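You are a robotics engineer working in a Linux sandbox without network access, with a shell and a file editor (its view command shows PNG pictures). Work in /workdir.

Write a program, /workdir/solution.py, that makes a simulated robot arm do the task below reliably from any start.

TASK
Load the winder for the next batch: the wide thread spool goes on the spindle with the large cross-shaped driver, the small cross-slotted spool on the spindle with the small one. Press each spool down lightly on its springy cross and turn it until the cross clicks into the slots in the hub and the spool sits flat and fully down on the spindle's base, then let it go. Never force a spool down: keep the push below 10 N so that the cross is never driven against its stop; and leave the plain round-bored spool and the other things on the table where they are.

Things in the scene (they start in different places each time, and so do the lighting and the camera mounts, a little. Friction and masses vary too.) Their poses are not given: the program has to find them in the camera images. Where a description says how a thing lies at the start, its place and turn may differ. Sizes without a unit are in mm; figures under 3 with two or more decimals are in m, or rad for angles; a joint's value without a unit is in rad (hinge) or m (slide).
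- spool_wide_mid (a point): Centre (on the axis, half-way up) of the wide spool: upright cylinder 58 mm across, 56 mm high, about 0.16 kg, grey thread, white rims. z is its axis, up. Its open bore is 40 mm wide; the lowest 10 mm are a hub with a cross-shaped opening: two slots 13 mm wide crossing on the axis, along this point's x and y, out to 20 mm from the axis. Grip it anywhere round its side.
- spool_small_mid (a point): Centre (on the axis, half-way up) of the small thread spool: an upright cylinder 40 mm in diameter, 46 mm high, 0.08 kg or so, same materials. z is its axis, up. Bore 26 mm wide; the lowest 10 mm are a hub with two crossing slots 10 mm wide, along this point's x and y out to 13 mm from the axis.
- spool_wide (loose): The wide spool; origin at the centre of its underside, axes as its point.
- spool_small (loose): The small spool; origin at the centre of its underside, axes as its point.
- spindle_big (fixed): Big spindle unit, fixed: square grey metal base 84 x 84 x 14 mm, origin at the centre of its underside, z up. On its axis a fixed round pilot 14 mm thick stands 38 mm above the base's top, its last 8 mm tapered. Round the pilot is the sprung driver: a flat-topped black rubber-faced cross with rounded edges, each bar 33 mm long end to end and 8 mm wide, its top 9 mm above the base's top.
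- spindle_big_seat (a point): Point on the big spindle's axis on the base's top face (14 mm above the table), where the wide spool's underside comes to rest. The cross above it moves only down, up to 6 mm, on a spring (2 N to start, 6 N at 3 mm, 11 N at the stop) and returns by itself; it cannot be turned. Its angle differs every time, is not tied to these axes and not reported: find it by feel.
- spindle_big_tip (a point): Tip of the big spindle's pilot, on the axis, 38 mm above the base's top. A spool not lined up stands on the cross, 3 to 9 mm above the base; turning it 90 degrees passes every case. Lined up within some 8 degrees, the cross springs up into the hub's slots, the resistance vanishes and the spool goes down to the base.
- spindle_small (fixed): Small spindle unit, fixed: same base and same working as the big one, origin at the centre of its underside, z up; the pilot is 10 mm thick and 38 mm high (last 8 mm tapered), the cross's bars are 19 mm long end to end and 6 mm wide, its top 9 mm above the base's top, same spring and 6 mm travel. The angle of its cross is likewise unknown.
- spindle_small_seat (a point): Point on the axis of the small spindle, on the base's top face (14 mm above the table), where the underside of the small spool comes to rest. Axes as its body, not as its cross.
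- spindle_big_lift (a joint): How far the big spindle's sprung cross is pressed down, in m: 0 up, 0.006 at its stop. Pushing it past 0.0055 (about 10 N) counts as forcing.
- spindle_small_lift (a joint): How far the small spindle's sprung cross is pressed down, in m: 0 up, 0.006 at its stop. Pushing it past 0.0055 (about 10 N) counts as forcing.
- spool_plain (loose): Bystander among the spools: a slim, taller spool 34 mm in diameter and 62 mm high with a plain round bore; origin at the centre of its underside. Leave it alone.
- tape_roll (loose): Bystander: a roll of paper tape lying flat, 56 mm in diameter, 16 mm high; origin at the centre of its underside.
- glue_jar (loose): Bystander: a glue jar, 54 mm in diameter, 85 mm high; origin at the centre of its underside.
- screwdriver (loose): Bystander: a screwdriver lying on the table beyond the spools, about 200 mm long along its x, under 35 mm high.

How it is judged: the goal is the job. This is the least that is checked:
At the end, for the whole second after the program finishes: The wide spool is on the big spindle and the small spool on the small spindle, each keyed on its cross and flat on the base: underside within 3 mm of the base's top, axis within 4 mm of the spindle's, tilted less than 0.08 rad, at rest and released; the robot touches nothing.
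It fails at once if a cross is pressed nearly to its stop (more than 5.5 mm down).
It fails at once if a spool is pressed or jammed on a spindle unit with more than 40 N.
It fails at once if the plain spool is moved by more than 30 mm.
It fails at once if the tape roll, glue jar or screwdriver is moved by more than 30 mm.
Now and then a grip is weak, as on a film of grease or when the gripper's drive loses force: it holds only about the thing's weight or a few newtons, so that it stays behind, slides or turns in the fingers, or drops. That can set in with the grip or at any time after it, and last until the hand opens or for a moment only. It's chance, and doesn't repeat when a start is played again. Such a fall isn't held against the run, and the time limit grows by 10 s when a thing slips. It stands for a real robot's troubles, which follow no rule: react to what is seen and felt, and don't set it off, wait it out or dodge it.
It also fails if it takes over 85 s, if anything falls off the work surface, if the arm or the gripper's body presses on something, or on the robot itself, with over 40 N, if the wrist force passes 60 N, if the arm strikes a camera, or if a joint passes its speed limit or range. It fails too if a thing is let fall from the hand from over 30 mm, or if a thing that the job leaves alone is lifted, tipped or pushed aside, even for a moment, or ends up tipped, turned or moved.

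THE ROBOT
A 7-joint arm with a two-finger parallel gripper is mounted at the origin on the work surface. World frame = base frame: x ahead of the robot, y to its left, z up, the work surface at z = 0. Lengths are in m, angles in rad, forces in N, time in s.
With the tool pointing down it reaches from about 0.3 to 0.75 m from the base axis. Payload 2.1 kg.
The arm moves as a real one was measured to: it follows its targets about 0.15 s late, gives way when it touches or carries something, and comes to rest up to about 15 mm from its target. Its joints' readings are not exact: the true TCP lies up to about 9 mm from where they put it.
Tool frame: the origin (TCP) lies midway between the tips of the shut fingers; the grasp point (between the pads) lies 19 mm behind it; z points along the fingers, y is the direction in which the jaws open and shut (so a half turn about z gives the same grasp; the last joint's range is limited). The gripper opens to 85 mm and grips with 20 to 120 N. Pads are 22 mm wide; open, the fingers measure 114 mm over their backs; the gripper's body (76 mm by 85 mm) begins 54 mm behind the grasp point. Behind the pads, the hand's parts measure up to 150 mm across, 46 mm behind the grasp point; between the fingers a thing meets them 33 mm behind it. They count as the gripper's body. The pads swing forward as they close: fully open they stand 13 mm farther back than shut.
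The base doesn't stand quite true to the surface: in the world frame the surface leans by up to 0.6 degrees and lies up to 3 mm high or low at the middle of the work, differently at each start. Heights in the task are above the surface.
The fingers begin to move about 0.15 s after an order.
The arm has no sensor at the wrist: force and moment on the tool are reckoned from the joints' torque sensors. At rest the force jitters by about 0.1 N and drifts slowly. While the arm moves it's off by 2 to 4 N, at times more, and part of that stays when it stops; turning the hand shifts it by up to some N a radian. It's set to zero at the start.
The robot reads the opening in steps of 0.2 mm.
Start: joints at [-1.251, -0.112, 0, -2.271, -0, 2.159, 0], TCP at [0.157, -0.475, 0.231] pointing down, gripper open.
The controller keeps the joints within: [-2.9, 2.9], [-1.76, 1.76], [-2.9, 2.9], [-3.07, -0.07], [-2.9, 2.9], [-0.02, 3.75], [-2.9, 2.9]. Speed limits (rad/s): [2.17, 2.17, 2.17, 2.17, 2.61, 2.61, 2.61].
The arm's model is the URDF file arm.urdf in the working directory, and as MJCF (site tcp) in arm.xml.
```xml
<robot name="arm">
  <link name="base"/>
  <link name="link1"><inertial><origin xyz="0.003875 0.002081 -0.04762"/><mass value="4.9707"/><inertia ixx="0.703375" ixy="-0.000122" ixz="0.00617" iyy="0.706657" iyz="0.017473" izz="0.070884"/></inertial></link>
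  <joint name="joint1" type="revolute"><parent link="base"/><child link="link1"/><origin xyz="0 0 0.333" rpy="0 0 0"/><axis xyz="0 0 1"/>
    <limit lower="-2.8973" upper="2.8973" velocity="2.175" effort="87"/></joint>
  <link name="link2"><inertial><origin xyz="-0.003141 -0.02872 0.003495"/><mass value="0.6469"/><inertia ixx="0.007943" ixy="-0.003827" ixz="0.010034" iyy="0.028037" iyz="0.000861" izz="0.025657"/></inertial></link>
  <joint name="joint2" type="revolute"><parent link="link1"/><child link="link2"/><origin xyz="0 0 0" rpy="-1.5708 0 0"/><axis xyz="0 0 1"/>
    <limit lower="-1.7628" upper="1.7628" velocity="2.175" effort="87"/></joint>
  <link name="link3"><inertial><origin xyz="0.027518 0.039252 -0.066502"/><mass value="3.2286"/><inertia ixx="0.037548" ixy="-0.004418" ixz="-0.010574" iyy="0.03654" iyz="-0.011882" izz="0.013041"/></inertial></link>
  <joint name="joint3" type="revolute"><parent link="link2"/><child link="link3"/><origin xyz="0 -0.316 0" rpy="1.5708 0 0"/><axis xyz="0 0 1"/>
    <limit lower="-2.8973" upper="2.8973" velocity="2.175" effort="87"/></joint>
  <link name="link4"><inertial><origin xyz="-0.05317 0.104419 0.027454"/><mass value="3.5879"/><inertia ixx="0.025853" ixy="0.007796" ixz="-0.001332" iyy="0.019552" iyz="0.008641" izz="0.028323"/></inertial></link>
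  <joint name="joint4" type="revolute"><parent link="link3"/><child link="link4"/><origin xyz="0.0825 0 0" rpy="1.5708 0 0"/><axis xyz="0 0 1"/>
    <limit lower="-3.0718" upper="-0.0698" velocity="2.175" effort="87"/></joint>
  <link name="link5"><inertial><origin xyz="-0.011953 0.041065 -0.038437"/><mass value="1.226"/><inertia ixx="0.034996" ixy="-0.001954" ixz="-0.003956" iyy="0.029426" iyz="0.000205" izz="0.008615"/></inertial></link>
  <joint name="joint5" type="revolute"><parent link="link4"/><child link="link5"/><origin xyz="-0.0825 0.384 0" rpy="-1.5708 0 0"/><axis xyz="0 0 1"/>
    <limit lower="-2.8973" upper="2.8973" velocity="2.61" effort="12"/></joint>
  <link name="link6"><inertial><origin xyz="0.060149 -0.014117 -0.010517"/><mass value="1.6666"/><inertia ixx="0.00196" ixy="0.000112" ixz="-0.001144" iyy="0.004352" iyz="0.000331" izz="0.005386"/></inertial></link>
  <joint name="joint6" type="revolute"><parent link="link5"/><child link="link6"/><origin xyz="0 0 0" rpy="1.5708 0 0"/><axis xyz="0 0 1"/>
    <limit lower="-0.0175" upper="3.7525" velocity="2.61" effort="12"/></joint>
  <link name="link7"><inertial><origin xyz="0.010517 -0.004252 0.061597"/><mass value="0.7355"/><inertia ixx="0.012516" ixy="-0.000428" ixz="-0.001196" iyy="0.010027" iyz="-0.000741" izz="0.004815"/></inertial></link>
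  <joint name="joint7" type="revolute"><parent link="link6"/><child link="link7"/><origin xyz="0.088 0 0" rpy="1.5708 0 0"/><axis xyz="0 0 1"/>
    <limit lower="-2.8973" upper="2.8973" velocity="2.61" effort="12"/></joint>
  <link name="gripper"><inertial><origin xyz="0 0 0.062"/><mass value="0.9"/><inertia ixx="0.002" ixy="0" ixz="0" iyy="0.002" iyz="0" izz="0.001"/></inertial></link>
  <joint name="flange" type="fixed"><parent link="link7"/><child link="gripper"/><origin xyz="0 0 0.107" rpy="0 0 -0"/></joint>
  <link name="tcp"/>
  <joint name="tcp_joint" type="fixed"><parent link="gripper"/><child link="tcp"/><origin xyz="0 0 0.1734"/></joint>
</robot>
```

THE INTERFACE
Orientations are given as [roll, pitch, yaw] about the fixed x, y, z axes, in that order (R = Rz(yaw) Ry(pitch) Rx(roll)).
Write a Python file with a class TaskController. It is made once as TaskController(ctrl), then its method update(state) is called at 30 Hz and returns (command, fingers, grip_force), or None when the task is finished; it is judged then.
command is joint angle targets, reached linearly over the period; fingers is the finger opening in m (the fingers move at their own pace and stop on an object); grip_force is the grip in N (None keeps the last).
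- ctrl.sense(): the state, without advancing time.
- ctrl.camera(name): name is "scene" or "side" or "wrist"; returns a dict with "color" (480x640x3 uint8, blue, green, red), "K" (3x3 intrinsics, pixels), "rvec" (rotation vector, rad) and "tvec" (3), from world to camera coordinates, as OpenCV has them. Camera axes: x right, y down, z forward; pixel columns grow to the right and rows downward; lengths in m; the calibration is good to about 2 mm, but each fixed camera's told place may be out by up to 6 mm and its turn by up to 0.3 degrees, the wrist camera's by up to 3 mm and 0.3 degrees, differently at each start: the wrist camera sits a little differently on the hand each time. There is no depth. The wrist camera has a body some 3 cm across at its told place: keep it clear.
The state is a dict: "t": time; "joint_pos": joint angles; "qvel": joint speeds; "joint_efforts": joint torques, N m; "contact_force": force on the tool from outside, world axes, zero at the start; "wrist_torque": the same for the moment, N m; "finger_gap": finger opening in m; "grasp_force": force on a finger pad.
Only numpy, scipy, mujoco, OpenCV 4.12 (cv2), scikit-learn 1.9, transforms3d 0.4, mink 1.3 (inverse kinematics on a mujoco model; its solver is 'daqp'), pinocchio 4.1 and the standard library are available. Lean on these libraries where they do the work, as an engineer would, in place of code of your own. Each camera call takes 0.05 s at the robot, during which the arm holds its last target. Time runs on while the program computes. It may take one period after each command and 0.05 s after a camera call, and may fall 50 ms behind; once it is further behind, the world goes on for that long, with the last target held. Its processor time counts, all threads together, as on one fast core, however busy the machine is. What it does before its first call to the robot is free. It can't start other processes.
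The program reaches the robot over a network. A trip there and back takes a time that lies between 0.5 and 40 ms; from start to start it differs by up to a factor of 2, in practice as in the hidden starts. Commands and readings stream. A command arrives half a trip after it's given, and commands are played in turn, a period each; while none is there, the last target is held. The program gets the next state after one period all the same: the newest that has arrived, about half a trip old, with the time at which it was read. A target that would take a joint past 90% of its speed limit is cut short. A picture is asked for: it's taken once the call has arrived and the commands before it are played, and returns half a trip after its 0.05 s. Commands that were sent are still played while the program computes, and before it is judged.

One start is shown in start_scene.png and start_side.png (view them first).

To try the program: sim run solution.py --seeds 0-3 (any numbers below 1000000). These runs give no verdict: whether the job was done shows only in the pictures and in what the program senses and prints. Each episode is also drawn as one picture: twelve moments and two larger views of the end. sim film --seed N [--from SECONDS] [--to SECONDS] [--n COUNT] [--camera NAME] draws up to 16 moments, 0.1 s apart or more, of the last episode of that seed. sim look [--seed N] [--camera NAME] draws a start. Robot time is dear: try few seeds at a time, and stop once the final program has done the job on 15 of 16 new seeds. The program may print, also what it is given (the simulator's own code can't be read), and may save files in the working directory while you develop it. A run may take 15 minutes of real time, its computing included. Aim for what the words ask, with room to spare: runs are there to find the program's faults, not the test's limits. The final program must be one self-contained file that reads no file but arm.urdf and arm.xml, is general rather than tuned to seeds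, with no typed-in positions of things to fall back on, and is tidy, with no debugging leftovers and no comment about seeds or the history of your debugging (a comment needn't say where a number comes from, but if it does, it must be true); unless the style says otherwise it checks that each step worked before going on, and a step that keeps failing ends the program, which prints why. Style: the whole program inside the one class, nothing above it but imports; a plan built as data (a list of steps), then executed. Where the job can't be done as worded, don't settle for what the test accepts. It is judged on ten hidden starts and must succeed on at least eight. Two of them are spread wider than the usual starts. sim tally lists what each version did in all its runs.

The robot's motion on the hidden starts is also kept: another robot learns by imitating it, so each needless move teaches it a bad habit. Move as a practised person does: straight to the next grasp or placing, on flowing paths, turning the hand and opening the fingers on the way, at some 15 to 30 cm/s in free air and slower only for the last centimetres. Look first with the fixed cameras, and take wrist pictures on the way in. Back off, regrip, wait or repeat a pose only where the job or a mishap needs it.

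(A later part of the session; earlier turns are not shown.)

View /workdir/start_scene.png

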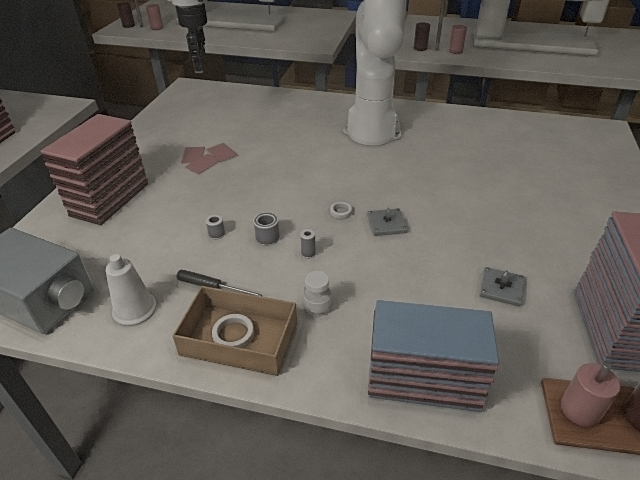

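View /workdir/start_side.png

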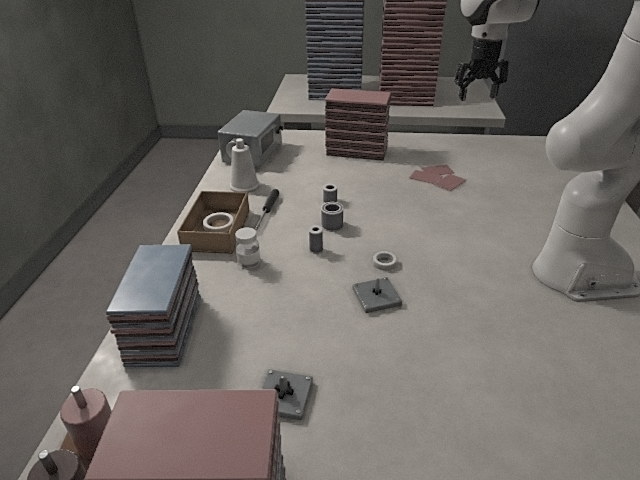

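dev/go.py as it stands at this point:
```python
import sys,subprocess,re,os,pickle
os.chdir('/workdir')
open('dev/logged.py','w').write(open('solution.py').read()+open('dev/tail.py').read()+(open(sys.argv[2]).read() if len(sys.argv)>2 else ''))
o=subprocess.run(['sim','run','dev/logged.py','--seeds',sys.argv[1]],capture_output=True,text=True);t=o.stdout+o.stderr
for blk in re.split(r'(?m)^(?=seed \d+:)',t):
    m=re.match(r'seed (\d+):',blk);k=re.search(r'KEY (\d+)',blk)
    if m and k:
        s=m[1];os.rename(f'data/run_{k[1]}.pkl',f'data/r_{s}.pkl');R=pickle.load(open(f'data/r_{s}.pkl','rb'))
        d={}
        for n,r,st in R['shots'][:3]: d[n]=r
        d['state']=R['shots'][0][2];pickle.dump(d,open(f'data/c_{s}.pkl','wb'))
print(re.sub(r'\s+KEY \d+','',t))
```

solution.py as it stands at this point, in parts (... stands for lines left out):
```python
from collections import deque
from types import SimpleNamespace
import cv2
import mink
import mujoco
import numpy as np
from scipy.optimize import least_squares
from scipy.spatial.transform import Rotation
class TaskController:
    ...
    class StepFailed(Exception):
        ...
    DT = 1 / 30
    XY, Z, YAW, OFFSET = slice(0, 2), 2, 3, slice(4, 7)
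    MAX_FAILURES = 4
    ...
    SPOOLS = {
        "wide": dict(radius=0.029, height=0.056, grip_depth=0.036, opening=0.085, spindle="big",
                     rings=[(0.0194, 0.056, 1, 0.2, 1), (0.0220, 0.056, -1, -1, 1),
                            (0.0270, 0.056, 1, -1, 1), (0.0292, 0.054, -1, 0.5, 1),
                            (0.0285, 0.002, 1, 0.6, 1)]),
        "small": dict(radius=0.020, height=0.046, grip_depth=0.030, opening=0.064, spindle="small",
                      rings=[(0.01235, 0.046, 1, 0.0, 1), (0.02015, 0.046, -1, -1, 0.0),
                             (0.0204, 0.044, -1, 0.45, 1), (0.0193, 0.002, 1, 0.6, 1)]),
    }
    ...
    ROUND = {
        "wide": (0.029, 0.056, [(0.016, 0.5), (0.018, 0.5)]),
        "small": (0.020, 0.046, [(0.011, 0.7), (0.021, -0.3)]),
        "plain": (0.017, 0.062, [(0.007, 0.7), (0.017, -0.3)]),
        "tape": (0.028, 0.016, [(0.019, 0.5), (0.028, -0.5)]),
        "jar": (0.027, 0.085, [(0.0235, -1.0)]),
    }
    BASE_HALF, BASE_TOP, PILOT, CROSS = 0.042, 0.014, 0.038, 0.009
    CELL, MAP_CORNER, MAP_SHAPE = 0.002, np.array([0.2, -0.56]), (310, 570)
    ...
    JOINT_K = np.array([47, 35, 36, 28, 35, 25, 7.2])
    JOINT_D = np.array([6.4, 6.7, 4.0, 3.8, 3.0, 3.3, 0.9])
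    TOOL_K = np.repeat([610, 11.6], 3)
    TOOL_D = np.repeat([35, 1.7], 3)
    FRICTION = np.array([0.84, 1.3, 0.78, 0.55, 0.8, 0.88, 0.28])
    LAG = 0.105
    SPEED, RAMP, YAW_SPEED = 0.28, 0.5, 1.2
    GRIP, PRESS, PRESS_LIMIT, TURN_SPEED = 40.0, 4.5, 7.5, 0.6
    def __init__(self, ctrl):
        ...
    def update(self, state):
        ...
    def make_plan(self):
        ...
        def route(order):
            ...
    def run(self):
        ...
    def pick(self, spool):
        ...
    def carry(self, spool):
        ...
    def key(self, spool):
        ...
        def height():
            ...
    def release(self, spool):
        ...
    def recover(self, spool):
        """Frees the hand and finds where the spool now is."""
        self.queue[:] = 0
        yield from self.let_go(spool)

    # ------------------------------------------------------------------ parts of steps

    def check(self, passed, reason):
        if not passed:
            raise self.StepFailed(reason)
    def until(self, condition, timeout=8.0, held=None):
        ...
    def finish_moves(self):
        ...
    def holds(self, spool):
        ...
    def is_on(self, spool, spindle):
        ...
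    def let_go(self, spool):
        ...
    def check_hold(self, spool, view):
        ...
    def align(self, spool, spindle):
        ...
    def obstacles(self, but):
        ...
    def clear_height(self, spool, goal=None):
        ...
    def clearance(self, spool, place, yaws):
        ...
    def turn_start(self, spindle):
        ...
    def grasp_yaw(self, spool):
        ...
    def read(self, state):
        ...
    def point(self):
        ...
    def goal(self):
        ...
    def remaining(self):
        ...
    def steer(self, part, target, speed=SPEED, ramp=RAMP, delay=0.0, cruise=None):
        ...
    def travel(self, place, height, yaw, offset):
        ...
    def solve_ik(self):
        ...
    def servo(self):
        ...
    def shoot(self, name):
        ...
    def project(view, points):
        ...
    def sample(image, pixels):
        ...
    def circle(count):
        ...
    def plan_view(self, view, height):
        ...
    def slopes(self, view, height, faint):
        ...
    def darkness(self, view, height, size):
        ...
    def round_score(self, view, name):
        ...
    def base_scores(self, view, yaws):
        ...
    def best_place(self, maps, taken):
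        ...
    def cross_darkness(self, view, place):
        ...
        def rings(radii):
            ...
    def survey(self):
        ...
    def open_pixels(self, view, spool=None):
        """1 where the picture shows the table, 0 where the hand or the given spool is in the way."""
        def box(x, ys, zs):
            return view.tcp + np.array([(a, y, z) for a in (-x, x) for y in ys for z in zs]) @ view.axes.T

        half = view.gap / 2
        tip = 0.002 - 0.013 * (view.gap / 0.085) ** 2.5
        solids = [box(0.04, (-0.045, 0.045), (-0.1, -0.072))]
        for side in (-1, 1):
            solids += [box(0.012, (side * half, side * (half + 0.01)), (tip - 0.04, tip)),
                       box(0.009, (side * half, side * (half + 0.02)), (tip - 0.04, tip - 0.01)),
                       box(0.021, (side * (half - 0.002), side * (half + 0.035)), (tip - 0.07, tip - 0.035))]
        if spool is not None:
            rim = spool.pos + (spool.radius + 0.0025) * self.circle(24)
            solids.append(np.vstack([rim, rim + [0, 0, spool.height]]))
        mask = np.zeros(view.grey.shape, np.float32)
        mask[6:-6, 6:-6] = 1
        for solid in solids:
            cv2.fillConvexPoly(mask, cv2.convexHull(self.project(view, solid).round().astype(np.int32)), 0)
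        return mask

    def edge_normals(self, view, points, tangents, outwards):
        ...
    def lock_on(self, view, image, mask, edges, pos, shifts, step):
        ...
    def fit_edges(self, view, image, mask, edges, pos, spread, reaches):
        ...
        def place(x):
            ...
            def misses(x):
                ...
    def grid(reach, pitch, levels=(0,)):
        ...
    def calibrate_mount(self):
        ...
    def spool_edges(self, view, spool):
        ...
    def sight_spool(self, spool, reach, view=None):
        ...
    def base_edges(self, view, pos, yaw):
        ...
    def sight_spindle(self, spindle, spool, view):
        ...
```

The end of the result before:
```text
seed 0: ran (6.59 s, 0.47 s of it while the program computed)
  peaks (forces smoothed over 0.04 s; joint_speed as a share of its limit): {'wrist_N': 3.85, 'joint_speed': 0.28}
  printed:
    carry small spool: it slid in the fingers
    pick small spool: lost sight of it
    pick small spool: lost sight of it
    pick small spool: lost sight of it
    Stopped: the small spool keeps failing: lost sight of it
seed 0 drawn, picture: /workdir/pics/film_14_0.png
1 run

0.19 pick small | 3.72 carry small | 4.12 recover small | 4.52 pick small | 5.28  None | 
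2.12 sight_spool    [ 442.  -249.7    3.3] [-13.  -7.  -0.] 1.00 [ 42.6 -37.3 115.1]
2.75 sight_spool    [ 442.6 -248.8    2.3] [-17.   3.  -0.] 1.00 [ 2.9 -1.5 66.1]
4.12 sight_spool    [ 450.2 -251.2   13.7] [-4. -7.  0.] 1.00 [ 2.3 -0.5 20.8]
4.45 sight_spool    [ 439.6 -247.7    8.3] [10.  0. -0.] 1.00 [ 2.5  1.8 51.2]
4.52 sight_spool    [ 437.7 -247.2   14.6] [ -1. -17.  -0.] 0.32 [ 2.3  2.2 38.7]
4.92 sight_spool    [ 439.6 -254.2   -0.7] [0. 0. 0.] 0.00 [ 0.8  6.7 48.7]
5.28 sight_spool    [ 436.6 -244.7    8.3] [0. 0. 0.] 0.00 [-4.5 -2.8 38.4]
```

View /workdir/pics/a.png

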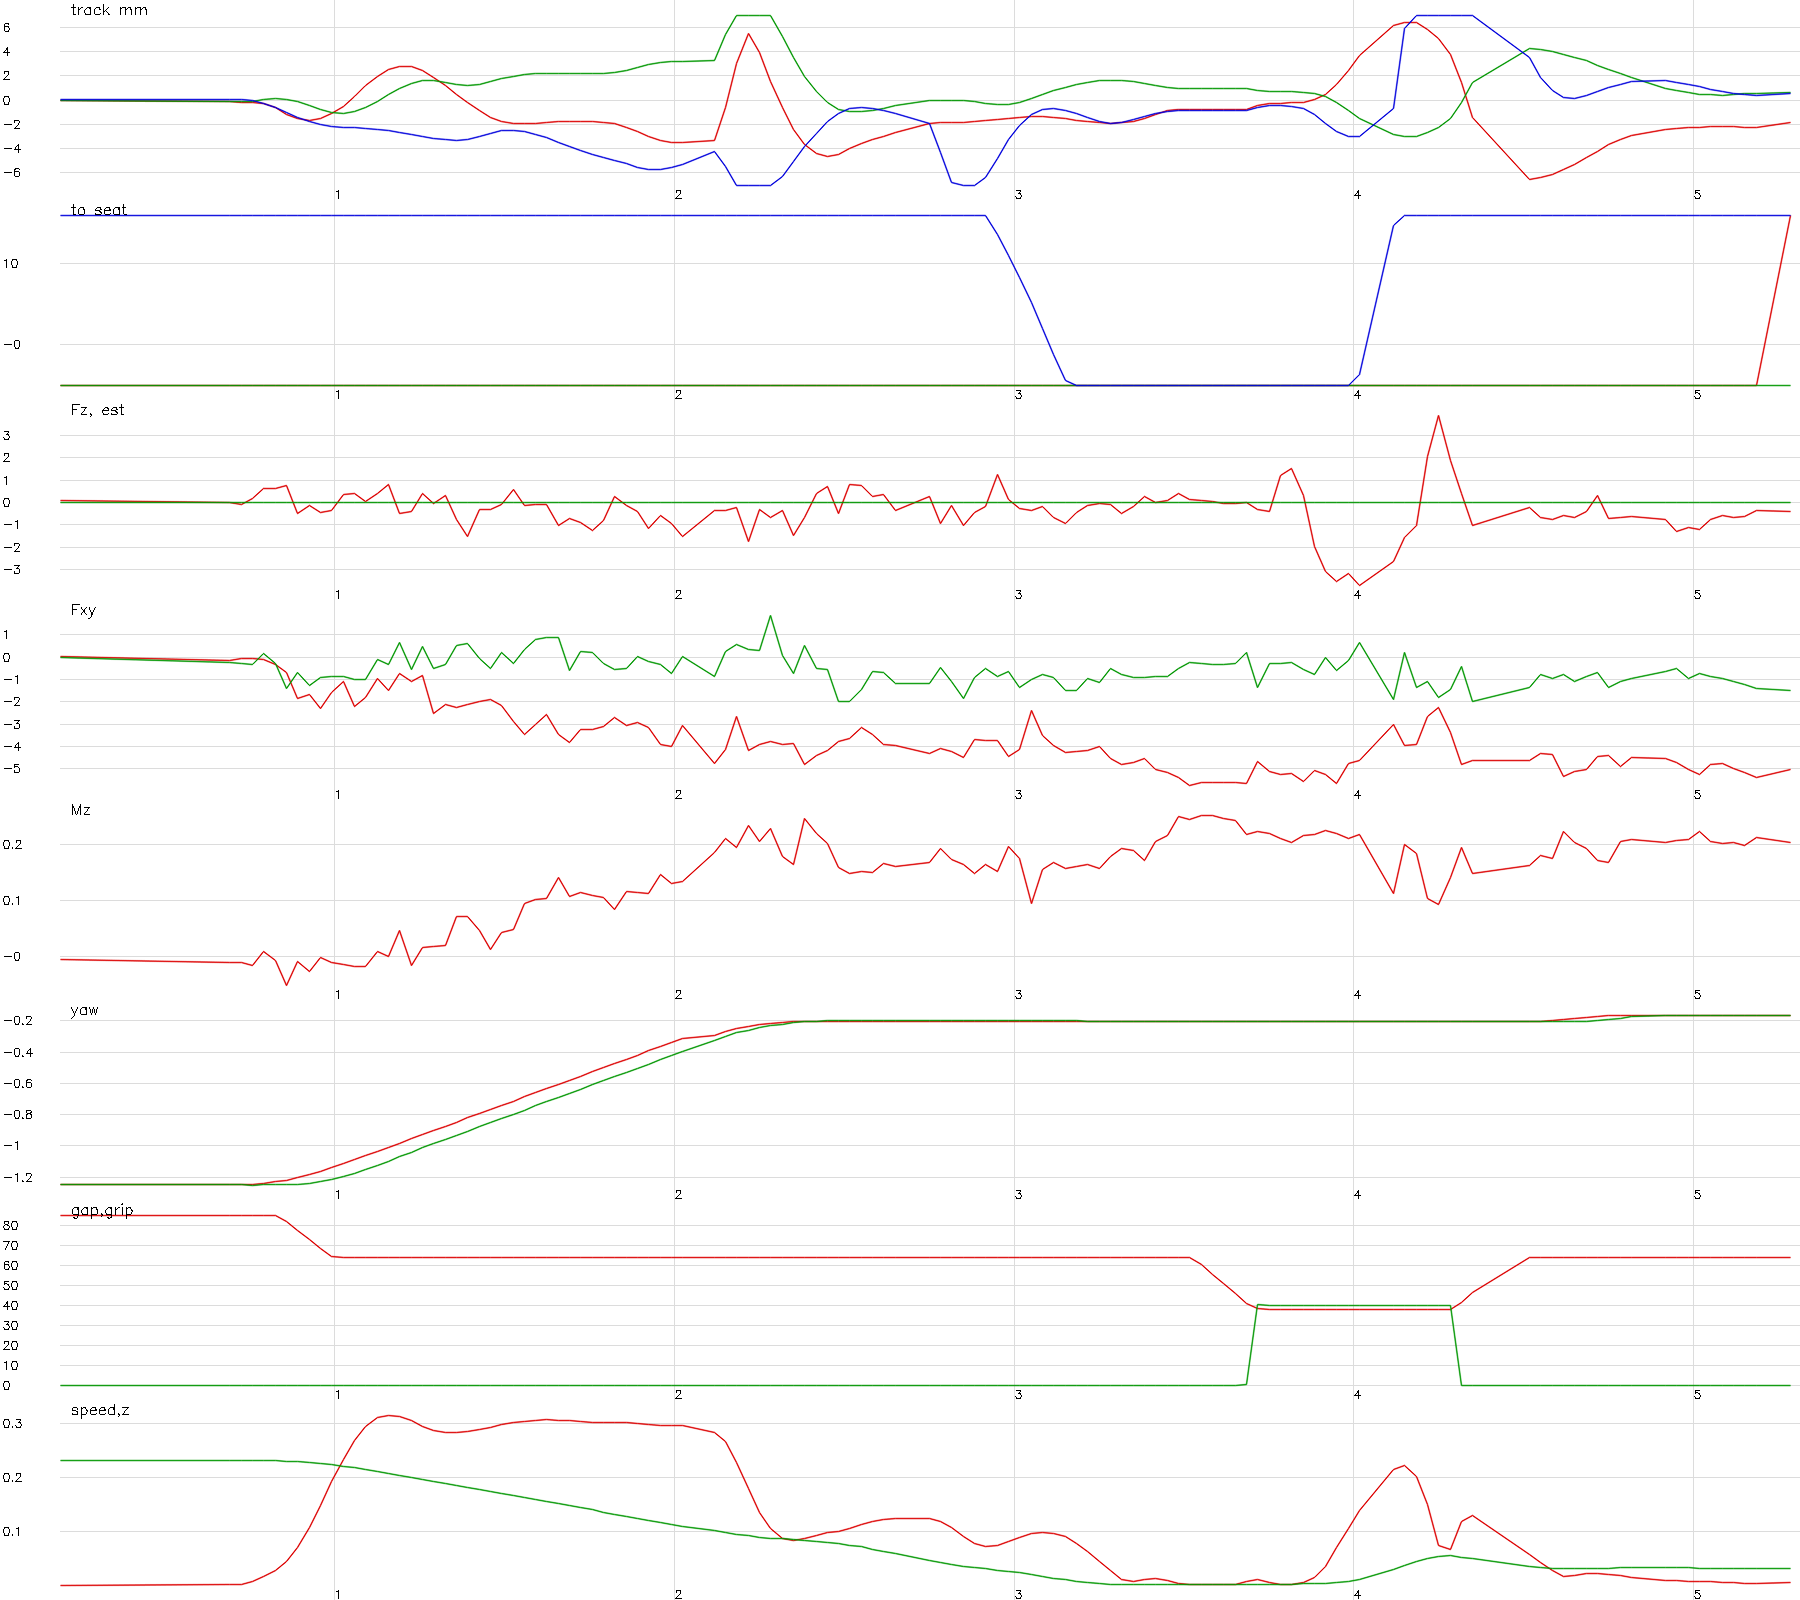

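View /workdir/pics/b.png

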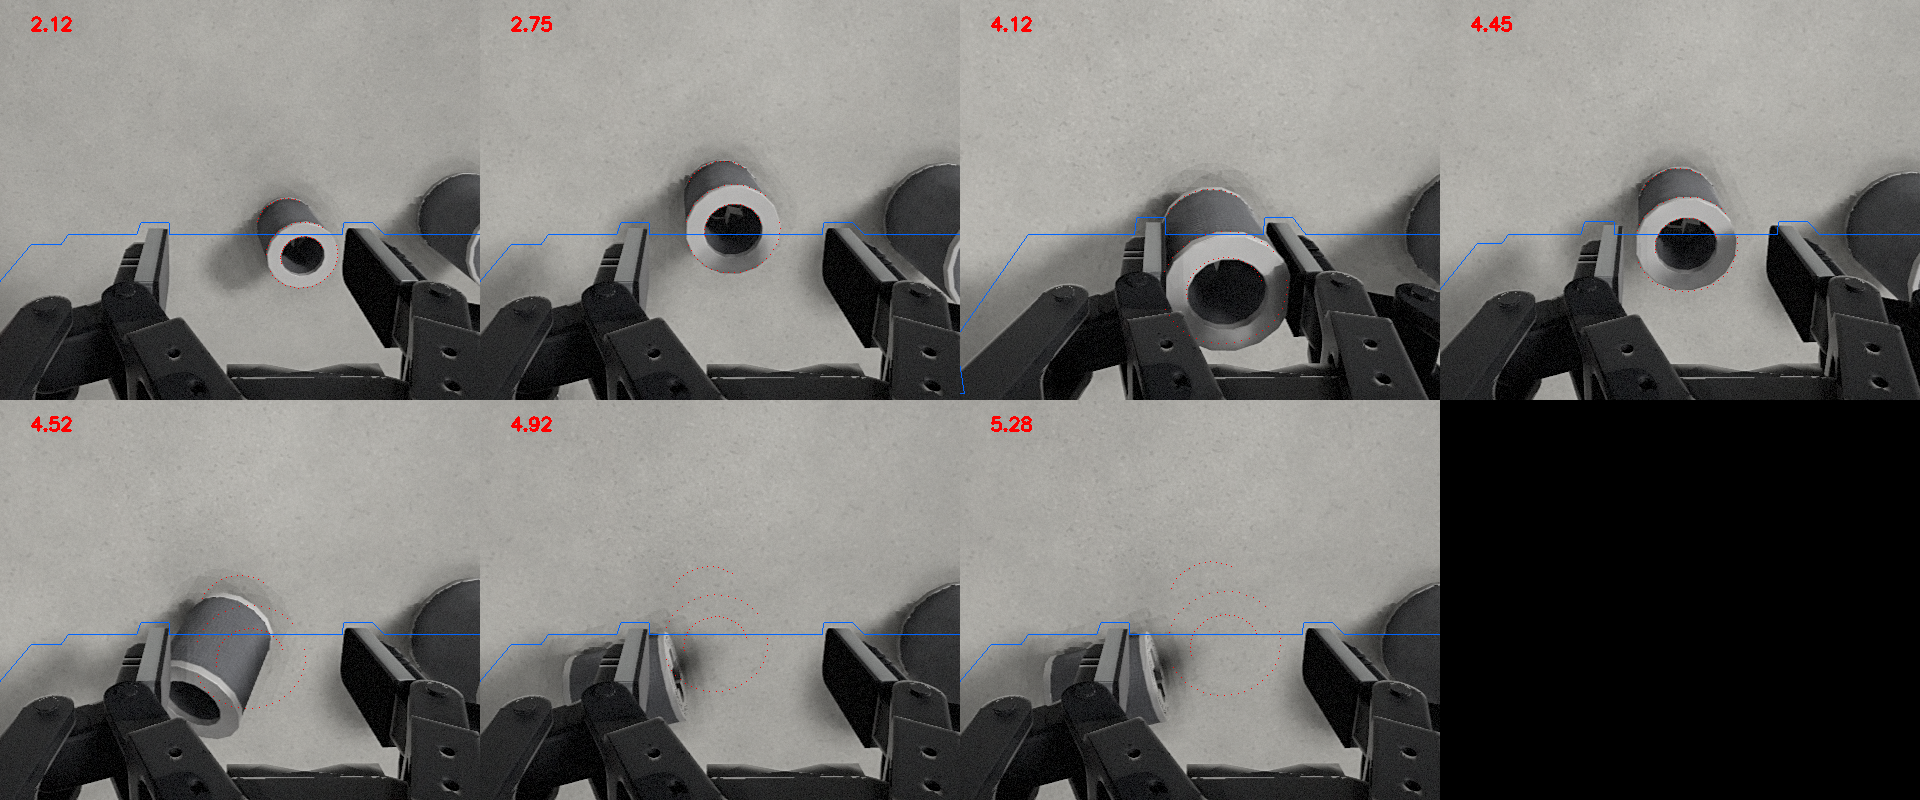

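```bash
cd /workdir; python - <<'E'
s=open('solution.py').read()
s=s.replace("        solids = [box(0.04, (-0.045, 0.045), (-0.1, -0.072))]\n","        solids = []\n").replace("mask[6:-6, 6:-6] = 1","mask[6:-48, 6:-6] = 1")
s=s.replace('''        self.queue[:] = 0
        yield from self.let_go(spool)
''','''        self.queue[:] = 0
        if spool.held and self.holds(spool) and not self.pressing:
            self.steer(self.Z, 0.002, speed=0.05)
            yield from self.until(lambda: self.state["contact_force"][2] > 3 or not self.queue.any())
            self.queue[:] = 0
        yield from self.let_go(spool)
        self.check(False, "dev")
''')
open('solution.py','w').write(s)
E
python dev/go.py 0; python dev/show.py 0
```

View /workdir/pics/a.png

View /workdir/pics/b.png

```text
seed 0: ran (18.5 s, 0.47 s of it while the program computed)
  peaks (forces smoothed over 0.04 s; joint_speed as a share of its limit): {'wrist_N': 6.02, 'joint_speed': 0.29}
  printed:
    carry wide spool: it left the fingers
    Stopped: dev
seed 0 drawn, picture: /workdir/pics/film_15_0.png
1 run

0.19 pick small | 3.73 carry small | 7.26 key small | 11.78 release small | 12.35 pick wide | 16.08 carry wide | 16.72 recover wide | 17.18  None | 
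2.12 sight_spool    [ 442.7 -249.4    1.6] [-17.  -3.  -0.] 1.00 [ 43.1 -37.8 116.7]
2.76 sight_spool    [ 443.1 -248.5    1.9] [-12.  -3.  -0.] 0.81 [ 2.6 -1.2 65.7]
4.12 sight_spool    [ 449.  -251.    17.4] [-18. -11.   0.] 0.82 [ 0.8 -0.1 16.9]
6.36 sight_spool    [475.7 268.   82.8] [-5. -7. -0.] 0.80 [ 0.8 -0.2 16.3]
6.39 sight_spindle  [499.6 344.6  17.9] [  0.  -0. -17.] 0.81 [ 11.6 -79.4  81.4]
6.69 sight_spool    [484.4 331.1  81.2] [-7. -2.  0.] 0.85 [ 1.  -0.2 16.8]
6.72 sight_spindle  [500.7 343.9  21.2] [ 0.  1. -3.] 0.98 [ 14.9 -15.4  76.7]
7.12 sight_spool    [499.3 342.   78.9] [-10.  -3.   0.] 0.83 [ 0.7 -0.  15.9]
7.16 sight_spindle  [500.3 343.5  21.9] [ 0. -0. -6.] 1.00 [ 1.6 -1.8 73. ]
7.92 sight_spool    [498.9 341.6  45.7] [-9. -3. -0.] 0.85 [ 0.9 -0.1 16.6]
7.96 sight_spindle  [500.2 344.1  21. ] [ 0. -0.  4.] 0.98 [ 1.8 -2.7 41.3]
11.78 sight_spool    [500.6 343.9  26.1] [ 1. -9.  0.] 0.90 [-0.3 -0.1 14.2]
12.35 sight_spool    [499.6 342.6  20.7] [  1. -17.  -0.] 0.89 [-2.4 -0.7 24.2]
12.35 sight_spindle  [498.7 344.   20.9] [-0. -0. -0.] 0.93 [-1.7 -2.2 24. ]
14.42 sight_spool    [ 482.4 -135.1    3.3] [ -9. -10.   0.] 1.00 [ 32.7  54.6 106.9]
15.02 sight_spool    [ 480.4 -134.9    2.7] [-14.  -5.  -0.] 1.00 [ 3.2  3.1 76.9]
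16.48 sight_spool    [ 484.3 -135.2   16.9] [-11. -12.  -0.] 0.94 [-0.7 -0.1 21.5]
```

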